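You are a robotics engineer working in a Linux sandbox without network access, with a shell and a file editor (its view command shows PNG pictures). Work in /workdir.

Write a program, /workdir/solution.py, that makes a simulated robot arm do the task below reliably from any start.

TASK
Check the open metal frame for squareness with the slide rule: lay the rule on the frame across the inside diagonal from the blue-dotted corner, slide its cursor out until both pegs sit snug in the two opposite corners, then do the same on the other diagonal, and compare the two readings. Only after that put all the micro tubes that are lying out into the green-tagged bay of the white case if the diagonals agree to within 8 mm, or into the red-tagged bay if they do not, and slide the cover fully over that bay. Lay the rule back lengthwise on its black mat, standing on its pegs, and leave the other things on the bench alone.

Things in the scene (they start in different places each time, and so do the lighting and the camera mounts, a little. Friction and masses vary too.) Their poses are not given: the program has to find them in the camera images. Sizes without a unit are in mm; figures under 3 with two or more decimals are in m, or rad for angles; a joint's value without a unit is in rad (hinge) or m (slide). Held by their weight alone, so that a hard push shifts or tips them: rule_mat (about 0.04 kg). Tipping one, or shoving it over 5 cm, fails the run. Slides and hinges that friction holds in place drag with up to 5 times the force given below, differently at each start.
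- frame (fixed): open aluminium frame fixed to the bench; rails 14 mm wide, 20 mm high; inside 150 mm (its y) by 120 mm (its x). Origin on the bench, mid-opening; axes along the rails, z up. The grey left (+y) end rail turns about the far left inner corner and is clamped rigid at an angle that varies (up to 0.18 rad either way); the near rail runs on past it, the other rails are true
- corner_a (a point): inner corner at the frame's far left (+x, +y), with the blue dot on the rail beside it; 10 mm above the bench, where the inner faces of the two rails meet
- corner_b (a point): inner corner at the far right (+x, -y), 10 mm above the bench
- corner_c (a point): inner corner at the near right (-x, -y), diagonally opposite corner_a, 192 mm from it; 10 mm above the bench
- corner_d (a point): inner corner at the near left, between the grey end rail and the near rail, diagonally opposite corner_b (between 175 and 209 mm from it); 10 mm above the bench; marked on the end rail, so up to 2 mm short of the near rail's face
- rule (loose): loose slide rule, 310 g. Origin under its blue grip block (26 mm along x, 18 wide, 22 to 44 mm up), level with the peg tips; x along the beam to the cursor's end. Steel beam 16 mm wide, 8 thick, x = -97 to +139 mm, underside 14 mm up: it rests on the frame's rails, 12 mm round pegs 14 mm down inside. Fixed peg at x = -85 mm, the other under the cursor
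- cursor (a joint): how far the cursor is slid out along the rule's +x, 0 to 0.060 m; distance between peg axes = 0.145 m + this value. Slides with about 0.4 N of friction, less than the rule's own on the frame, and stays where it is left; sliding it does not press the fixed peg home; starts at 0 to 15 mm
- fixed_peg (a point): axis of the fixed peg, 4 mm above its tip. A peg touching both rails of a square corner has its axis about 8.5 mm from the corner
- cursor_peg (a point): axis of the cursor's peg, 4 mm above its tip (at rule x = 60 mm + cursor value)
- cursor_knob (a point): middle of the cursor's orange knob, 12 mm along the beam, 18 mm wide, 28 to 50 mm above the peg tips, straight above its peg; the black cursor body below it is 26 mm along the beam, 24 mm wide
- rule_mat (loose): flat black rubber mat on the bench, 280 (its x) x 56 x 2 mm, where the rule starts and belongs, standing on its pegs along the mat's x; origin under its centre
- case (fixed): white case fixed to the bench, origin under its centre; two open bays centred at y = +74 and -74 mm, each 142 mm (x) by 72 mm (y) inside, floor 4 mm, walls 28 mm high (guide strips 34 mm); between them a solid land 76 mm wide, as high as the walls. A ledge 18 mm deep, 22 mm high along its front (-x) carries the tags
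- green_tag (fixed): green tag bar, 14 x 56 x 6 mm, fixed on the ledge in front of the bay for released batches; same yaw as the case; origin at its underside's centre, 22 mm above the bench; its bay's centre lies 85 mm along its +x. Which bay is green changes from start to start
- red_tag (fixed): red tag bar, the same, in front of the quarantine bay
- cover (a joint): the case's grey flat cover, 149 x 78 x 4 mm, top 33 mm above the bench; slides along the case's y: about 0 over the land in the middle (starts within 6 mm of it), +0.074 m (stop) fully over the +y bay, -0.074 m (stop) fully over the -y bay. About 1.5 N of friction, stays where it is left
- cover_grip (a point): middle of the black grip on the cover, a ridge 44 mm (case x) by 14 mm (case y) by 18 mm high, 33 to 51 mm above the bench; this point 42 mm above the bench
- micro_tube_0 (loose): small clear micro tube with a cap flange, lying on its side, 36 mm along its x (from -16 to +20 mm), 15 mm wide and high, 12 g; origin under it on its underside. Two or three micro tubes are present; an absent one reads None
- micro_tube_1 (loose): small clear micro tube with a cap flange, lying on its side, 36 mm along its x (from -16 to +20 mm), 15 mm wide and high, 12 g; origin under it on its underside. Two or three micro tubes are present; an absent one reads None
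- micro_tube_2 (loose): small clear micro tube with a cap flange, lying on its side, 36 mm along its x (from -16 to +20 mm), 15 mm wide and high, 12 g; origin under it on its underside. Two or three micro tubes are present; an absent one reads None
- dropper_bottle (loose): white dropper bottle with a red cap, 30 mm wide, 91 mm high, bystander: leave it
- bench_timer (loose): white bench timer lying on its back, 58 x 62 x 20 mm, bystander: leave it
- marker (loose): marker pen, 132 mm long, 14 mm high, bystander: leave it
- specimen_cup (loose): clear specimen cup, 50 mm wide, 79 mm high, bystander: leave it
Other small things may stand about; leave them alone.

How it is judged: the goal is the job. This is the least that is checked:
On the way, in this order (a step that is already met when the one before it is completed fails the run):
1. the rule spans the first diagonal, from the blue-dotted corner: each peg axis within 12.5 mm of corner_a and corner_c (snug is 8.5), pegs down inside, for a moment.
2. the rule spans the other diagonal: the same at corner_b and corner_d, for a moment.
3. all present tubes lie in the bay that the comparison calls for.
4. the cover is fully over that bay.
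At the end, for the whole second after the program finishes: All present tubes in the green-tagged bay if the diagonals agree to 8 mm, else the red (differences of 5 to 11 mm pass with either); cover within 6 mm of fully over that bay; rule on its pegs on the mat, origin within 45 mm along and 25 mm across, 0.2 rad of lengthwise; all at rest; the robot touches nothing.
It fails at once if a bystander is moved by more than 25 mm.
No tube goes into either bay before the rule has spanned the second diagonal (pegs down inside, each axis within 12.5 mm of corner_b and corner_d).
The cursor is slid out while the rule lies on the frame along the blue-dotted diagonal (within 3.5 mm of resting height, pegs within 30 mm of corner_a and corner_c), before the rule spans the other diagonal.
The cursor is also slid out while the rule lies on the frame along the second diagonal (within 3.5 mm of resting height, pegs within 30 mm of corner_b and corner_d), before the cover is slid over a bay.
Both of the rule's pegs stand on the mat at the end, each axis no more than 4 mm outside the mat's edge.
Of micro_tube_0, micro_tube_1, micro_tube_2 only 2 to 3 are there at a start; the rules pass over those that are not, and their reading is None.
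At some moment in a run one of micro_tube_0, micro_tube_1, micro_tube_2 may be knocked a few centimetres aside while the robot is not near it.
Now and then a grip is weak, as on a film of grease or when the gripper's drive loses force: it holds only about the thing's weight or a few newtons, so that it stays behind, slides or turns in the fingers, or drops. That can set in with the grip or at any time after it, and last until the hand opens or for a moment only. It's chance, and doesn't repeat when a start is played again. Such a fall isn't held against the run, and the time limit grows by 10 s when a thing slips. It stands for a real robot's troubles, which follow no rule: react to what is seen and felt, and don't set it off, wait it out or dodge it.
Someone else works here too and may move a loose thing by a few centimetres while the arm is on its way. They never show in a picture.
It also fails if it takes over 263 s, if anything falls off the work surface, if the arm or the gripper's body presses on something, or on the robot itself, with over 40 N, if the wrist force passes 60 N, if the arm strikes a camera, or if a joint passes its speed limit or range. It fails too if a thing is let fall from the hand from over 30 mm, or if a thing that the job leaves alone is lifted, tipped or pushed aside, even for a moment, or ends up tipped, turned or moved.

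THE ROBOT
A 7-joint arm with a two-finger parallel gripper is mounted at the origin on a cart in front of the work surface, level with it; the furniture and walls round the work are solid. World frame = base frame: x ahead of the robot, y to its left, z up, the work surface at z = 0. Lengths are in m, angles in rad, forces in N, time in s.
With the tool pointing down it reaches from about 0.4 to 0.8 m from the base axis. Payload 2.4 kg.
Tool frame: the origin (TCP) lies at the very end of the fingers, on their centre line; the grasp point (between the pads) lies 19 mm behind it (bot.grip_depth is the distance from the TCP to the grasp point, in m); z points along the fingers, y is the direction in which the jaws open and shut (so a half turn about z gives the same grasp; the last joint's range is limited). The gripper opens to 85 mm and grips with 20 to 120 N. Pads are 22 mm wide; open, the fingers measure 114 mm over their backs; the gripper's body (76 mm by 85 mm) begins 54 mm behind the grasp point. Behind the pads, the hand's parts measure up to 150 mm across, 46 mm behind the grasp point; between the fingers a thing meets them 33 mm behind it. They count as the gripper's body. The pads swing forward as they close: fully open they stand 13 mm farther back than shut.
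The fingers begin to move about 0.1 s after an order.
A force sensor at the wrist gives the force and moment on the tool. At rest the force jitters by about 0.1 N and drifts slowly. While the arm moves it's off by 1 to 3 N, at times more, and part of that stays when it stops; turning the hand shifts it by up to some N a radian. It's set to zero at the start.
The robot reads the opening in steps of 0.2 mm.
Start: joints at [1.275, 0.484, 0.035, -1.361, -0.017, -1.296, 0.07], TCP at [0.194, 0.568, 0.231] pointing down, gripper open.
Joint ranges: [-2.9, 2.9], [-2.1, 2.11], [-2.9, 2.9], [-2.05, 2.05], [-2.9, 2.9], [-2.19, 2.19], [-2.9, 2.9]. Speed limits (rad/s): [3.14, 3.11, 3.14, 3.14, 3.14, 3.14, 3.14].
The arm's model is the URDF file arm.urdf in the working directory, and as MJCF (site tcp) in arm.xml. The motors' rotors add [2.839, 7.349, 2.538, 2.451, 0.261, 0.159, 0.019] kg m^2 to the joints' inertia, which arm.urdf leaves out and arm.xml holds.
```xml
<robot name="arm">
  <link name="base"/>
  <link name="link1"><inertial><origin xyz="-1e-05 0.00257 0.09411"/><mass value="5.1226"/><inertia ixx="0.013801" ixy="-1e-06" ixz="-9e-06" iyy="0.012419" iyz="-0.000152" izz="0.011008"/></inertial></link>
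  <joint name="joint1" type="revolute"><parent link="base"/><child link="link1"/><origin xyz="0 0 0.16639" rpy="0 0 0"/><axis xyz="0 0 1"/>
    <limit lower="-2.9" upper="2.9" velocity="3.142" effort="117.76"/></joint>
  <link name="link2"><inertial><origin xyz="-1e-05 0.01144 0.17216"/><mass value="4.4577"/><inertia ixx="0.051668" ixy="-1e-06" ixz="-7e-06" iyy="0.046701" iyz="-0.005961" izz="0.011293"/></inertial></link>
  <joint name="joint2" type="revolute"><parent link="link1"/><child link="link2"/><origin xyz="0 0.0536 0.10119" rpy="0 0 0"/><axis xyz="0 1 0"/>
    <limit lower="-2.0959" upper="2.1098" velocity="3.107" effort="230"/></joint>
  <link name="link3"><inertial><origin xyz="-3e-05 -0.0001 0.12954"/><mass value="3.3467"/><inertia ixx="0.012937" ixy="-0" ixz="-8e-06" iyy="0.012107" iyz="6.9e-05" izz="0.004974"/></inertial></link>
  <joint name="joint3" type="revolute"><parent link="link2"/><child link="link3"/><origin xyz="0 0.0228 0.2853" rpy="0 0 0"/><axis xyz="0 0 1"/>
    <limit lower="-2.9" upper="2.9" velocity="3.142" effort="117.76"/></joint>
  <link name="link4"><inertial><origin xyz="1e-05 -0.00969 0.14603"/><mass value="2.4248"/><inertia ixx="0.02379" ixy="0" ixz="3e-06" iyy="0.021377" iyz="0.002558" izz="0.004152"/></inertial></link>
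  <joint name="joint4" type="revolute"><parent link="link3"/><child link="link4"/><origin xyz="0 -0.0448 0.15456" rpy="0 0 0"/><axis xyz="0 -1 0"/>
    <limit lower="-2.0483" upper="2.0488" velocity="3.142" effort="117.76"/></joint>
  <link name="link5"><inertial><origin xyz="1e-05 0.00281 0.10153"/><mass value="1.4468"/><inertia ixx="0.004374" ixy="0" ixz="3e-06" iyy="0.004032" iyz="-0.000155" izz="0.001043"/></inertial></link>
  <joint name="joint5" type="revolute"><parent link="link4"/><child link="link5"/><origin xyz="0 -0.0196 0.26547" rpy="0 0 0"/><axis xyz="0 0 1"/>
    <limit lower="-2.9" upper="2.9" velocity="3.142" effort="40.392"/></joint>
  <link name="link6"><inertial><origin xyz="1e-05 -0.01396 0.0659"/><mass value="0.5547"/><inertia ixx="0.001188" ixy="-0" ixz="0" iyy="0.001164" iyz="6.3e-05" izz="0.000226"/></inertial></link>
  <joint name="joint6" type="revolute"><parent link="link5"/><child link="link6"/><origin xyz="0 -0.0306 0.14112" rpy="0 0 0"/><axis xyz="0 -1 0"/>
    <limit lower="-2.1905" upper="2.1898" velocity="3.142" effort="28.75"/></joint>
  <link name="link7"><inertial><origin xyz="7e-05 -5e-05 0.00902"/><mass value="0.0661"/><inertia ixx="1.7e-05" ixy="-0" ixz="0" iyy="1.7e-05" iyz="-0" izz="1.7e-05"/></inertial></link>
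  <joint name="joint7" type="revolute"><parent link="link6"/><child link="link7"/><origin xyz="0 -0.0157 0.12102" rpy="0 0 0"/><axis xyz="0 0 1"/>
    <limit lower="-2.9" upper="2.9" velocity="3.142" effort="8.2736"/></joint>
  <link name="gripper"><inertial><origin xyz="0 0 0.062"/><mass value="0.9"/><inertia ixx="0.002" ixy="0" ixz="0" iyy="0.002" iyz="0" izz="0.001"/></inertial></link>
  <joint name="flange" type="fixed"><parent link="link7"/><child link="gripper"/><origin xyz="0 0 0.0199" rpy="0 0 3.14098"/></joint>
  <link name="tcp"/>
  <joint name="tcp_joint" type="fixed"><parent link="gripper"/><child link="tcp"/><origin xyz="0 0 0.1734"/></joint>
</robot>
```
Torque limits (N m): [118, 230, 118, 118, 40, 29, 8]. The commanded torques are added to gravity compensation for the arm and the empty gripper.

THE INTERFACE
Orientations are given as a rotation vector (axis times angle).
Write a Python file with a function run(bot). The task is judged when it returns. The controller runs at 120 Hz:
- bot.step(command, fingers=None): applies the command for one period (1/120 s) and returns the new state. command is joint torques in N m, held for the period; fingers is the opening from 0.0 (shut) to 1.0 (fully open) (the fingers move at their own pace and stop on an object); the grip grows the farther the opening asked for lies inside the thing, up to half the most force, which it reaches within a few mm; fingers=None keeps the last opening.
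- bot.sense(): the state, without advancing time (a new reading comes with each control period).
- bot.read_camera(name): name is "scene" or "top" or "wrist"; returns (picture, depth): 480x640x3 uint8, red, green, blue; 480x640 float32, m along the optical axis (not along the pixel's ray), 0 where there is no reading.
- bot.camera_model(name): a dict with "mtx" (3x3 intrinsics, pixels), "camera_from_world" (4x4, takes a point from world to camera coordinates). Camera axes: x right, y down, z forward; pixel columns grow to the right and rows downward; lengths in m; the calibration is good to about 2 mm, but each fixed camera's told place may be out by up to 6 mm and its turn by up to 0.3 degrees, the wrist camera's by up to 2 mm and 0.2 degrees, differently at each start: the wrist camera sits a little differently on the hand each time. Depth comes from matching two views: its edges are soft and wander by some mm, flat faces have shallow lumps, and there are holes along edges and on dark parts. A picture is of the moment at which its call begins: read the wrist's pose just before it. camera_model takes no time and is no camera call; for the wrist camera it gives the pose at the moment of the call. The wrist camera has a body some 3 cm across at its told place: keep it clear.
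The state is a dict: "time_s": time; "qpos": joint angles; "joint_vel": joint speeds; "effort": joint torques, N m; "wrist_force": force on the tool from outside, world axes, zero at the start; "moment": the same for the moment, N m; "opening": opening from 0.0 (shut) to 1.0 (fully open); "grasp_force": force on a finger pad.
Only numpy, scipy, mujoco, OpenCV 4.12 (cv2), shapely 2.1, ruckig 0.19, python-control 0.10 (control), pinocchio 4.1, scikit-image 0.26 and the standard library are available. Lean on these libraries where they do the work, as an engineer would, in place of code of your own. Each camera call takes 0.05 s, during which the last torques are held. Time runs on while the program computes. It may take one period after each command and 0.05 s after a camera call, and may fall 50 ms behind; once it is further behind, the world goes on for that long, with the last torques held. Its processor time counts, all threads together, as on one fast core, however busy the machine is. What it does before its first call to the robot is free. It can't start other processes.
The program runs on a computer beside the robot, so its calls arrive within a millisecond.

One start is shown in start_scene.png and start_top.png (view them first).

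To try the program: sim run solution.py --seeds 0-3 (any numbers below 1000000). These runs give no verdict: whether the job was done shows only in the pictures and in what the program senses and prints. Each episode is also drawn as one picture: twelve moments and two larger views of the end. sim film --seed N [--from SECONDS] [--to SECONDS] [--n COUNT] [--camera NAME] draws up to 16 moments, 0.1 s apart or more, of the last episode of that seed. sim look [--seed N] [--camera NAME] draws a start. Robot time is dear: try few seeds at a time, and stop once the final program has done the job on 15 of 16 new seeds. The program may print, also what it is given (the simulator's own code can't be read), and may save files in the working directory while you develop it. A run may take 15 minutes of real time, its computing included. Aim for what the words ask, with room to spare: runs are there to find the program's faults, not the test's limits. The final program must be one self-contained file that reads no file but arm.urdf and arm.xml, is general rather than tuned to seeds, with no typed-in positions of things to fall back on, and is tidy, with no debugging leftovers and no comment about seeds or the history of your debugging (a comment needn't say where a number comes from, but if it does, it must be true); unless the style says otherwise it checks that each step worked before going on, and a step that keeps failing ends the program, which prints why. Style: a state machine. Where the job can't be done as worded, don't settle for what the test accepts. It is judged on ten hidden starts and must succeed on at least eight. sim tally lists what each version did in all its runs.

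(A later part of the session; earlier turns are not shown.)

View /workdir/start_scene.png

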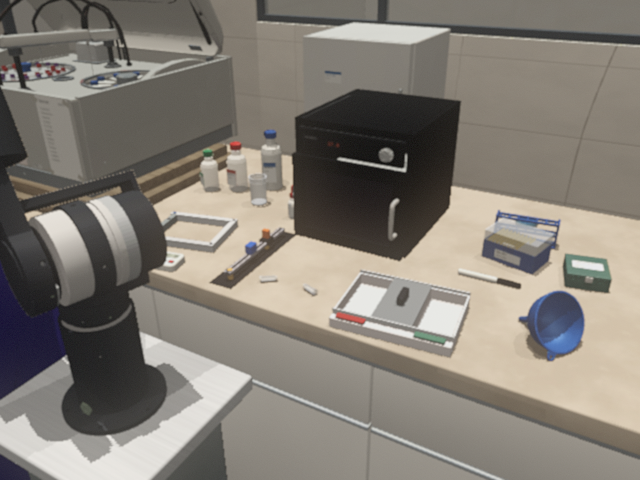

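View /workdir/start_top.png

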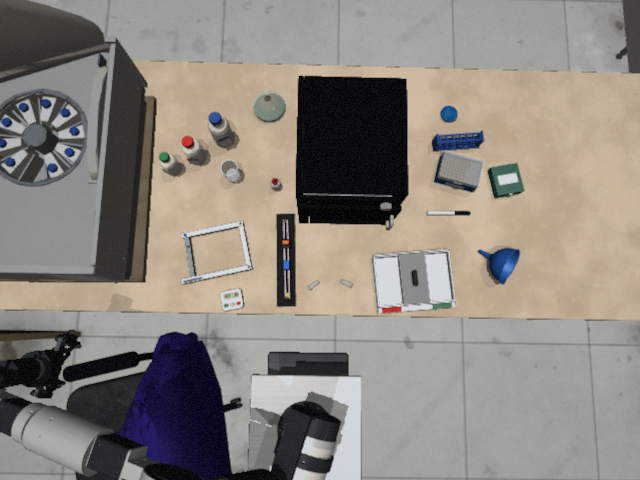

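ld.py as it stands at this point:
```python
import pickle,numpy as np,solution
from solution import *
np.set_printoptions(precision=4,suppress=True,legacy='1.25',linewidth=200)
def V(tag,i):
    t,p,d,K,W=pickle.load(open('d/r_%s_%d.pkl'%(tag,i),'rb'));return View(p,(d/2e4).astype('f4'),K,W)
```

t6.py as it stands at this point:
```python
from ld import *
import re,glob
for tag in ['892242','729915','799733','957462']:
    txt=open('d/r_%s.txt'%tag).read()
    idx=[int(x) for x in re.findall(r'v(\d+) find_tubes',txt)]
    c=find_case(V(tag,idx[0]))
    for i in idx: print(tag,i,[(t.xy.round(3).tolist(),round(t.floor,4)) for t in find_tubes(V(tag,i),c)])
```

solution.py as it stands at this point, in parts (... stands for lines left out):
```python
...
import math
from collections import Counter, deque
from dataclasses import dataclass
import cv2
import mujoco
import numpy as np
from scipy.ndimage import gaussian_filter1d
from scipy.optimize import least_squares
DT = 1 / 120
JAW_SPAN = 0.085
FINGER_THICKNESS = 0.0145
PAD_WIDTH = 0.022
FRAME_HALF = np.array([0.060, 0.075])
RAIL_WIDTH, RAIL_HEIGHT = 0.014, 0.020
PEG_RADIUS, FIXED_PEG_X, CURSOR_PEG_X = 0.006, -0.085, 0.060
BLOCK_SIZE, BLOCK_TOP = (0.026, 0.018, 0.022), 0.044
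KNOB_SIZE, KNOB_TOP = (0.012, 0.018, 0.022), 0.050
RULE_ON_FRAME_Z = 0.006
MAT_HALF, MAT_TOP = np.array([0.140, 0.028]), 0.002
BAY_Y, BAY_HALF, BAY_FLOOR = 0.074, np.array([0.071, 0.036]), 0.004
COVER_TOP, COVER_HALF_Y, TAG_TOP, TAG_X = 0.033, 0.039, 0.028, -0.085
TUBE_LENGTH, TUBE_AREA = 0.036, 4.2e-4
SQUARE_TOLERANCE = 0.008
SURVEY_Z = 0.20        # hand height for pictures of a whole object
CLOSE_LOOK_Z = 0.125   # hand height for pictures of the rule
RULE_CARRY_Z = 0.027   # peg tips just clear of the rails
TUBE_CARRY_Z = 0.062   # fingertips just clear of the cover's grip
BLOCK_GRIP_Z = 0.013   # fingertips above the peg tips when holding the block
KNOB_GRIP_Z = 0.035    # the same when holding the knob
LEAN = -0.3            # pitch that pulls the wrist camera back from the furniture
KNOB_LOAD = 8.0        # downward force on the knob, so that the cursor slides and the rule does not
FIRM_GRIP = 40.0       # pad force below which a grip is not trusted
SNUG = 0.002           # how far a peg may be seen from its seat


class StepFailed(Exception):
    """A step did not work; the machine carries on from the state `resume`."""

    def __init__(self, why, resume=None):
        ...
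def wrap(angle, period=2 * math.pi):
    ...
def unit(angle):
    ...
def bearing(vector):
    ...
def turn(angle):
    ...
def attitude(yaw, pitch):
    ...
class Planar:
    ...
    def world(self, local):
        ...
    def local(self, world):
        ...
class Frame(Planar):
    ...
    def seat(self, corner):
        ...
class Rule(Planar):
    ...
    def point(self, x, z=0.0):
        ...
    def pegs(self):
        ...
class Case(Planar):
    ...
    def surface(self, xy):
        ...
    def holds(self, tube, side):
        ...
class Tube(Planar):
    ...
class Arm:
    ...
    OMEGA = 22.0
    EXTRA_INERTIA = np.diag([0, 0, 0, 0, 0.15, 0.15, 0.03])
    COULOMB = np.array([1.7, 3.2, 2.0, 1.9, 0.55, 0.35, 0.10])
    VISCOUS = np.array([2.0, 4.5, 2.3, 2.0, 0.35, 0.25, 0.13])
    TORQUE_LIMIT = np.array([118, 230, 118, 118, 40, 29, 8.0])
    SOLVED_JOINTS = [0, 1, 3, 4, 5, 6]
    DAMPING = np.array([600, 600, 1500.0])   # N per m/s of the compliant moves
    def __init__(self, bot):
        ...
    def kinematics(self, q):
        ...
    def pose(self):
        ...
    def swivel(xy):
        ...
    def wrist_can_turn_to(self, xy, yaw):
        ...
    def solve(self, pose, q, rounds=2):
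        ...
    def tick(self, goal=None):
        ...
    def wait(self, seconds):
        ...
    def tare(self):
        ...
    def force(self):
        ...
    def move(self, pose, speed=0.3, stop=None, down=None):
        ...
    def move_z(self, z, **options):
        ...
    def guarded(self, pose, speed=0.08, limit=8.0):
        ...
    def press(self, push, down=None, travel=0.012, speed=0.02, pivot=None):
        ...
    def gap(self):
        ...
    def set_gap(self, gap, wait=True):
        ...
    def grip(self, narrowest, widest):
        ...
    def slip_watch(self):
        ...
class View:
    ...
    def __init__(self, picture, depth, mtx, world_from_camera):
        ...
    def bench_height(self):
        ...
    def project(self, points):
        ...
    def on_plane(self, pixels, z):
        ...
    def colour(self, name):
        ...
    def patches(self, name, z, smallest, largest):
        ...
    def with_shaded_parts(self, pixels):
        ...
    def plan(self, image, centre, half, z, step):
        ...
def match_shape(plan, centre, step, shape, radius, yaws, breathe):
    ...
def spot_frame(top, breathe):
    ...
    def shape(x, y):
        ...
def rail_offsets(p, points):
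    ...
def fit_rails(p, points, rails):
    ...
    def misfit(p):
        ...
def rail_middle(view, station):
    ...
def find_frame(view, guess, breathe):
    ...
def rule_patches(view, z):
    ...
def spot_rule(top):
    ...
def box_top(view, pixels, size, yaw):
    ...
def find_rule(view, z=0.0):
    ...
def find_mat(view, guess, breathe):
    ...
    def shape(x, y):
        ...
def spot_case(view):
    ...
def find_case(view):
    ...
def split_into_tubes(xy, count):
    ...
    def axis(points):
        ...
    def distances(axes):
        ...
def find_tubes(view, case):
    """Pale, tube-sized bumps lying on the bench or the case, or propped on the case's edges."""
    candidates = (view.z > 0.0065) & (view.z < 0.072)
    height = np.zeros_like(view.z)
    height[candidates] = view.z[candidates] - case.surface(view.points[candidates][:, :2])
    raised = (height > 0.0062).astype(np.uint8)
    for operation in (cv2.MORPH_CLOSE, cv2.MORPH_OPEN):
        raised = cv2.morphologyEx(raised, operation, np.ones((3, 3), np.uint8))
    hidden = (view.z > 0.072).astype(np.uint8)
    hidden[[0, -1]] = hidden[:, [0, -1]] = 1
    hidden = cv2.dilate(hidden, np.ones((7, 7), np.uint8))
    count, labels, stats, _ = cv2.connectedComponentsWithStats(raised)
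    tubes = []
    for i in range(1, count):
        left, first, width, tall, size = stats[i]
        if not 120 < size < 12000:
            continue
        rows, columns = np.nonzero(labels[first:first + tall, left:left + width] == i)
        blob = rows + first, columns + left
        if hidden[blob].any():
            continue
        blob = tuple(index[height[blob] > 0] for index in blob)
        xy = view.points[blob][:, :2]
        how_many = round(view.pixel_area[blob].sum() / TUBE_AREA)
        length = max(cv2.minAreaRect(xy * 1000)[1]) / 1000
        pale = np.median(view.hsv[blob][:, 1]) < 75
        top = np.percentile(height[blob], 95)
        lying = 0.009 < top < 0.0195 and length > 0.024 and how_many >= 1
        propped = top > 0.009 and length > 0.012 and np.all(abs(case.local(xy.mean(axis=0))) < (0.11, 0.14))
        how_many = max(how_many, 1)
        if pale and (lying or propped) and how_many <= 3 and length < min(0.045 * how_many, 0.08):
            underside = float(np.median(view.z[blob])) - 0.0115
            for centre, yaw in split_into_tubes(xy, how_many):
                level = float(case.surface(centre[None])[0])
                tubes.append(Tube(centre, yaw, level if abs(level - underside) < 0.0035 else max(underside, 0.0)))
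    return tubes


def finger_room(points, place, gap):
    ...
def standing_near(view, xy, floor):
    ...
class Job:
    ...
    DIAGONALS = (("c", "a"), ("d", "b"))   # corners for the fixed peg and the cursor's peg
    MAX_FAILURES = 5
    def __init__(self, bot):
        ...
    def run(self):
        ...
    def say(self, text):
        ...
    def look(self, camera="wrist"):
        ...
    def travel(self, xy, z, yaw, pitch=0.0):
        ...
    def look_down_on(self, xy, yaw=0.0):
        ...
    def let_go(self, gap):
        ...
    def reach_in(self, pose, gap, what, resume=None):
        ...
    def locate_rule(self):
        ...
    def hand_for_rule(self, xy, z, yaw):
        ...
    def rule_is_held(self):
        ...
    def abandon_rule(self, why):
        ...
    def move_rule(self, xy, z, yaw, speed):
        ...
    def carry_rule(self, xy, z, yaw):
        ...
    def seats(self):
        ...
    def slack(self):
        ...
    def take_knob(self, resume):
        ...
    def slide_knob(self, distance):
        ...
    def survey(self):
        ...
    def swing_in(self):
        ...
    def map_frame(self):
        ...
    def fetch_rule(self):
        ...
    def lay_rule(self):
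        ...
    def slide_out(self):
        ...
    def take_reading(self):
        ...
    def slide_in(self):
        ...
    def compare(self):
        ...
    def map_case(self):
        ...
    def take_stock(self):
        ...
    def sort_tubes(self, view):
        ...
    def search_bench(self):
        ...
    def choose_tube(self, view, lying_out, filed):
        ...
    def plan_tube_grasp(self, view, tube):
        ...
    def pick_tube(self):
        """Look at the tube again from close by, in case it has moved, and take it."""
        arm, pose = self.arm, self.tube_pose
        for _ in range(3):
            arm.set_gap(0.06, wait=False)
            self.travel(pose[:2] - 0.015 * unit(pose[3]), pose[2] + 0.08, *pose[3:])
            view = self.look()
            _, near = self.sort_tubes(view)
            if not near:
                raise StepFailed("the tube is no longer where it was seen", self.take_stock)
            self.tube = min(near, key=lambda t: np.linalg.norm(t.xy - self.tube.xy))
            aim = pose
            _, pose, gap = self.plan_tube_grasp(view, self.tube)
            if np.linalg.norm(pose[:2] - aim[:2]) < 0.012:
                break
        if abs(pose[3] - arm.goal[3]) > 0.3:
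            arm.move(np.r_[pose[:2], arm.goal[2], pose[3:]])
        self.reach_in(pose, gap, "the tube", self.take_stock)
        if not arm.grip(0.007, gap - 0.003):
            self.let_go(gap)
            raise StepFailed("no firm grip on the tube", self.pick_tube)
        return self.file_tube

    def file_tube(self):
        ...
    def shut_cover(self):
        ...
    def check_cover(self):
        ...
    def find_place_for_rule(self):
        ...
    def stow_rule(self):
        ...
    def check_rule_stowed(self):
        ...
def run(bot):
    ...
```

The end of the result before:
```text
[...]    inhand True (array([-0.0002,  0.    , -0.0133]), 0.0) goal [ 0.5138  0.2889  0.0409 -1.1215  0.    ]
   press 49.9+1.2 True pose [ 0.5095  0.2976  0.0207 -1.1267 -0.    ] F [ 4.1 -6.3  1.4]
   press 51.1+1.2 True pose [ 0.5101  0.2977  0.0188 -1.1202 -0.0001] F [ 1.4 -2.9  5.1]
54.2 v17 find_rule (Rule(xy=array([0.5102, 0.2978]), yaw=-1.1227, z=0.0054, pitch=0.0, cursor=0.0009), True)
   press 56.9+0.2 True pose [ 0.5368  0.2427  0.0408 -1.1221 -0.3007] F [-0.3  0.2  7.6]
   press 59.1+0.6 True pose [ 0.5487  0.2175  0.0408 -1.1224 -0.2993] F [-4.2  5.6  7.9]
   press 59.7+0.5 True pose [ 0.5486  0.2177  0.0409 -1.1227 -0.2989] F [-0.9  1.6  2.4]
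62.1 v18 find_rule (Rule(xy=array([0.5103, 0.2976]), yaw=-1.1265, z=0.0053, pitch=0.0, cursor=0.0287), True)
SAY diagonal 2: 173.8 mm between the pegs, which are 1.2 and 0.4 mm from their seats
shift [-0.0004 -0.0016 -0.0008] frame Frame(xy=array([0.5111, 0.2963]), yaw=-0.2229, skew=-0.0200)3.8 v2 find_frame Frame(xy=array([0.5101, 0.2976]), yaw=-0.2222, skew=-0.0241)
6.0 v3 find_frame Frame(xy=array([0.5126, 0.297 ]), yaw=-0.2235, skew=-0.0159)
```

```bash
cd /workdir; sed -i 's/^SNUG = 0.002  /SNUG = 0.0025 /' solution.py; cat > t7.py <<'E'
from ld import *
c=find_case(V('729915',24));v=V('729915',26)
H=v.z-c.surface(v.points[...,:2])
print((v.z[180:216:2,338:388:2]*1e3).round().astype(int));print((H[180:216:2,338:388:2]*1e3).round().astype(int))
E
python t7.py
```

```text
[[   51    51    50    51    52    51    51    49    46    39    34    34    33    34    32    34    34    34    33    34    34    33    33    32    32]
 [   49    50    51    52    52    52    50    50    46    38    33    33    33    32    34    34    34    35    33    36    34    33    33    33    32]
 [   48    52    52    52    51    51    51    50    47    40    37    33    33    34    34    35    35    37    38    38    37    35    35    33    33]
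 [   46    51    51    51    51    51    53    55    53    45    40    39    37    39    39    40    42    44    45    46    44    41    38    35    33]
 [   46    52    51    52    53    58    63    63    64    60    54    50    48    50    50    50    50    50    50    50    49    46    43    37    34]
 [   47    51    51    54    60    65    67    67    69    68    65    63    60    59    57    55    55    54    52    51    49 -1000    45    39    34]
 [   46    50    54    57    63    66    68    70    70    69    69    67    65    63    60    59    58    56    55    52    51    48    46    39    32]
 [   48    51    52    60    65    67    68    70    70    70    71    70    66    64    62    59    58    56    54    53    50    51    46    38    34]
 [   48    51    55    62    65    67    67    70    71    71    71    69    66    65    62    61    59    56    55    53    51    49    43    37    33]
 [   51    52    59    65    66    68    69    70    71    70    71    71    68    65    61    59    58    56    55    54    50    46    40    36    34]
 [   50    54    61    64    67    67    68    71    71    71    71    70    69    66    63    61    58    55    55    52    47    42    37    35    34]
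 [   49    55    61    65    67    68    69    69    71    70    72    70    69    66    61    61    59    54    51    45    41    36    35    34    35]
 [   41 -1000    59    63    66    68    70    70    70    73    72    70    67    65    62    59    56    50    43    37    35    35    33    34    36]
 [   34    39    49    60    65    68    69    70    70    71    71    68    61 -1000 -1000    48    44    38    35    33    34    32    33    33    34]
 [   32    34    39    49    59    64    67    68    67    66    65    58 -1000    42    37    35    34    33    33    32    32    33    33    32    33]
 [   32    32    34    37    46    53    57    54 -1000 -1000    46    41    36    35    34    33    33    34    32    33    32    33    34    32    34]
 [   32    33    34    34    36    41    43    39    38    36    34    33    33    33    34    34    33    33    33    31    33    33    33    33    34]
 [   34    32    33    34    35    36    35    35    33    33    33    33    32    31    33    33    33    33    33    33    33    32    34    34    34]]
[[   -1    -1    -2    -1     0    -1    -1    -3    -6   -13     1     1     0     1    -1     1     1     1     0     1     1     0     0    -1    -1]
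 [   -3    -2    -1     0     0     0    -2    -2    -6   -14     0     0     0    -1     1     1     1     2     0     3     1     0     0     0    -1]
 [   -4     0     0     0    -1    -1    -1    -2    -5   -12   -15     0     0     1     1     2     2     4     5     5     4     2     2     0     0]
 [   -6    -1    -1    -1    -1    -1     1     3     1    -7   -12     6     4     6     6     7     9    11    12    13    11     8     5     2     0]
 [   -6     0    -1     0     1     6    11    11    12     8     2    17    15    17    17    17    17    17    17    17    16    13    10     4     1]
 [   -5    -1    -1     2     8    13    15    15    17    16    13    11    27    26    24    22    22    21    19    18    16 -1033    12     6     1]
 [   -6    -2     2     5    11    14    16    18    18    17    17    15    32    30    27    26    25    23    22    19    18    15    13     6    -1]
 [   -4    -1     0     8    13    15    16    18    18    18    19    18    33    31    29    26    25    23    21    20    17    18    13     5     1]
 [   -4    -1     3    10    13    15    15    18    19    19    19    17    33    32    29    28    26    23    22    20    18    16    10     4     0]
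 [   -1     0     7    13    14    16    17    18    19    18    19    19    35    32    28    26    25    23    22    21    17    13     7     3     1]
 [   -2     2     9    12    15    15    16    19    19    19    19    18    17    33    30    28    25    22    22    19    14     9     4     2     1]
 [   -3     3     9    13    15    16    17    17    19    18    20    18    17    33    28    28    26    21    18    12     8     3     2     1     2]
 [  -11 -1033     7    11    14    16    18    18    18    21    20    18    34    32    29    26    23    17    10     4     2     2     0     1     3]
 [    1     6    -3     8    13    16    17    18    18    19    19    16    28 -1033 -1033    15    11     5     2     0     1    -1     0     0     1]
 [   -1     1     6    -3     7    12    15    16    15    14    13     6 -1033     9     4     2     1     0     0    -1    -1     0     0    -1     0]
 [   -1    -1     1     4    13    20     5    21 -1033 -1033    13     8     3     2     1     0     0     1    -1     0    -1     0     1    -1     1]
 [   -1     0     1     1     3     8    10     6     5     3     1     0     0     0     1     1     0     0     0    -2     0     0     0     0     1]
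 [    1    -1     0     1     2     3     2     2     0     0     0     0    -1    -2     0     0     0     0     0     0     0    -1     1     1     1]]
```

```bash
cd /workdir; sed -i 's/(view.z < 0.072)/(view.z < 0.08)/; s/(view.z > 0.072)/(view.z > 0.08)/; s/pose\[2\] + 0.08,/pose[2] + 0.085,/' solution.py; python t6.py | grep "729915 2[67]"; rm d/r_*; (cat solution.py dev_tail.py; echo "WHO=('move_rule','file_tube')"; cat drop_tail.py) > drop.py; sim run drop.py --seeds 20-23
```

```text
729915 26 [([0.42, -0.344], 0.0497)]
729915 27 [([0.475, -0.054], 0.0), ([0.422, -0.016], 0.0)]
seed 20: ran (155.19 s)
  peaks (forces smoothed over 0.04 s; joint_speed as a share of its limit): {'wrist_N': 20.68, 'joint_speed': 0.62}; upsets: ['micro_tube_0 was moved 26 mm at 6.9 s']
  printed:
    [ 13.6 s] lay_rule: the rule slipped in the fingers
    [ 36.0 s] diagonal 1: 174.0 mm between the pegs, which are 1.3 and 1.2 mm from their seats
       DROP move_rule 0.36 48.0 [0.507 0.266 0.04  0.286 0.   ]
    [ 65.7 s] diagonal 2: 159.1 mm between the pegs, which are 0.7 and 0.3 mm from their seats
    [ 72.3 s] the readings differ by 14.9 mm: red bay
    [ 78.3 s] 2 tubes are lying out
       DROP file_tube 0.63 83.8 [ 0.411 -0.17   0.062 -0.767  0.   ]
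    [ 86.1 s] file_tube: the tube dropped on the way
    [ 87.9 s] 0 of 2 tubes seen in the bay
    [ 96.5 s] file_tube: the tube slipped as it was lifted
    [ 98.6 s] 0 of 2 tubes seen in the bay
    [108.8 s] 1 of 2 tubes seen in the bay
    [123.4 s] 2 of 2 tubes seen in the bay
    [153.9 s] done: the rule stands 1 mm along and 1 mm across the mat's middle
    tag 310068 expected 174.3 159.4 shift [ 0.2 -0.9 -3. ] minq4 -1.97 maxq7 1.72
seed 21: ran (135.91 s, 0.08 s of it while the program computed)
  peaks (forces smoothed over 0.04 s; joint_speed as a share of its limit): {'wrist_N': 21.19, 'joint_speed': 0.73}; upsets: ['micro_tube_0 knocked at 39.1 s']
  printed:
       DROP move_rule 0.47 12.7 [0.506 0.169 0.04  0.357 0.   ]
    [ 14.9 s] lay_rule: the rule slipped in the fingers
    [ 37.2 s] diagonal 1: 175.7 mm between the pegs, which are 0.8 and 0.8 mm from their seats
    [ 66.5 s] diagonal 2: 188.2 mm between the pegs, which are 0.1 and 0.4 mm from their seats
    [ 75.1 s] the readings differ by 12.5 mm: red bay
    [ 81.0 s] 2 tubes are lying out
       DROP file_tube 0.76 87.8 [ 0.398 -0.295  0.062 -1.669  0.   ]
    [ 90.0 s] file_tube: the tube dropped on the way
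    [ 91.9 s] 1 of 2 tubes seen in the bay
    [106.1 s] 2 of 2 tubes seen in the bay
       DROP move_rule 0.47 128.6 [ 0.512  0.188  0.04  -0.6    0.   ]
    [130.9 s] stow_rule: the rule slipped in the fingers
    [132.5 s] fetch_rule: the rule has fallen on its side
    [133.0 s] fetch_rule: the rule has fallen on its side
    [133.5 s] fetch_rule: the rule has fallen on its side
    [134.0 s] fetch_rule: the rule has fallen on its side
    [134.5 s] fetch_rule: the rule has fallen on its side
    [134.5 s] giving up, because fetch_rule failed 5 times
    tag 948509 expected 175.9 188.4 shift [-0.9 -0.3 -1. ] minq4 -1.91 maxq7 2.01
seed 22: ran (163.79 s)
  peaks (forces smoothed over 0.04 s; joint_speed as a share of its limit): {'wrist_N': 41.16, 'joint_speed': 0.62}
  printed:
       DROP move_rule 0.85 13.2 [0.504 0.235 0.041 0.827 0.   ]
    [ 31.8 s] diagonal 1: 173.5 mm between the pegs, which are 1.1 and 0.3 mm from their seats
    [ 58.7 s] diagonal 2: 164.1 mm between the pegs, which are 0.3 and 0.1 mm from their seats
    [ 65.5 s] the readings differ by 9.4 mm: red bay
    [ 71.3 s] 3 tubes are lying out
       DROP file_tube 0.24 76.7 [ 0.449 -0.145  0.062 -1.119  0.   ]
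    [ 79.4 s] file_tube: the tube dropped on the way
    [ 81.3 s] 0 of 3 tubes seen in the bay
    [ 92.3 s] 1 of 3 tubes seen in the bay
       DROP file_tube 0.46 98.5 [ 0.421 -0.251  0.062 -1.865  0.   ]
    [100.8 s] file_tube: the tube dropped on the way
    [102.6 s] 1 of 3 tubes seen in the bay
    [112.6 s] 0 of 3 tubes seen in the bay
       DROP file_tube 0.57 119.2 [ 0.402 -0.233  0.062 -1.702  0.   ]
    [121.6 s] file_tube: the tube dropped on the way
    [123.5 s] 0 of 3 tubes seen in the bay
    [127.9 s] pick_tube: no firm grip on the tube
    [131.8 s] pick_tube: no firm grip on the tube
    [142.8 s] 0 of 3 tubes seen in the bay
    [142.8 s] take_stock: a tube is missing
    [147.7 s] 0 of 3 tubes seen in the bay
    [147.7 s] take_stock: a tube is missing
    [152.7 s] 0 of 3 tubes seen in the bay
    [152.7 s] take_stock: a tube is missing
    [157.6 s] 0 of 3 tubes seen in the bay
    [157.6 s] take_stock: a tube is missing
    [162.5 s] 0 of 3 tubes seen in the bay
    [162.5 s] take_stock: a tube is missing
    [162.5 s] giving up, because take_stock failed 5 times
    tag 735012 expected 174.6 164.5 shift [-0.  -0.4 -1.8] minq4 -1.90 maxq7 1.66
seed 23: ran (183.44 s)
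  peaks (forces smoothed over 0.04 s; joint_speed as a share of its limit): {'wrist_N': 21.39, 'joint_speed': 0.66}; upsets: ['micro_tube_0 was moved 27 mm at 6.9 s', 'micro_tube_2 knocked at 31.8 s']
  printed:
       DROP move_rule 0.45 12.8 [0.494 0.164 0.04  0.298 0.   ]
    [ 14.9 s] lay_rule: the rule slipped in the fingers
    [ 37.4 s] diagonal 1: 175.4 mm between the pegs, which are 0.7 and 0.5 mm from their seats
       DROP move_rule 0.3 49.3 [0.525 0.284 0.04  0.153 0.   ]
    [ 56.1 s] lay_rule: the fixed peg did not come up against its corner
    [ 76.4 s] diagonal 2: 184.7 mm between the pegs, which are 0.2 and 0.3 mm from their seats
    [ 84.7 s] the readings differ by 9.3 mm: red bay
    [ 90.6 s] 3 tubes are lying out
       DROP file_tube 0.36 96.2 [ 0.439 -0.141  0.062 -1.705  0.   ]
    [ 98.1 s] file_tube: the tube dropped on the way
    [100.0 s] 0 of 3 tubes seen in the bay
    [111.0 s] 1 of 3 tubes seen in the bay
    [123.9 s] 2 of 3 tubes seen in the bay
       DROP file_tube 0.38 129.0 [ 0.463 -0.091  0.062 -0.673  0.   ]
    [131.3 s] file_tube: the tube dropped on the way
    [133.2 s] 2 of 3 tubes seen in the bay
    [146.2 s] 3 of 3 tubes seen in the bay
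       DROP move_rule 0.47 169.6 [ 0.507  0.185  0.04  -0.617  0.   ]
    [171.8 s] stow_rule: the rule slipped in the fingers
    [182.1 s] done: the rule stands 1 mm along and 0 mm across the mat's middle
    tag 170163 expected 175.7 184.7 shift [ 0.5 -0.1 -1.3] minq4 -1.96 maxq7 1.99
seed 20 drawn, picture: /workdir/pics/film_33_20.png
seed 21 drawn, picture: /workdir/pics/film_33_21.png
seed 22 drawn, picture: /workdir/pics/film_33_22.png
seed 23 drawn, picture: /workdir/pics/film_33_23.png
4 run
```

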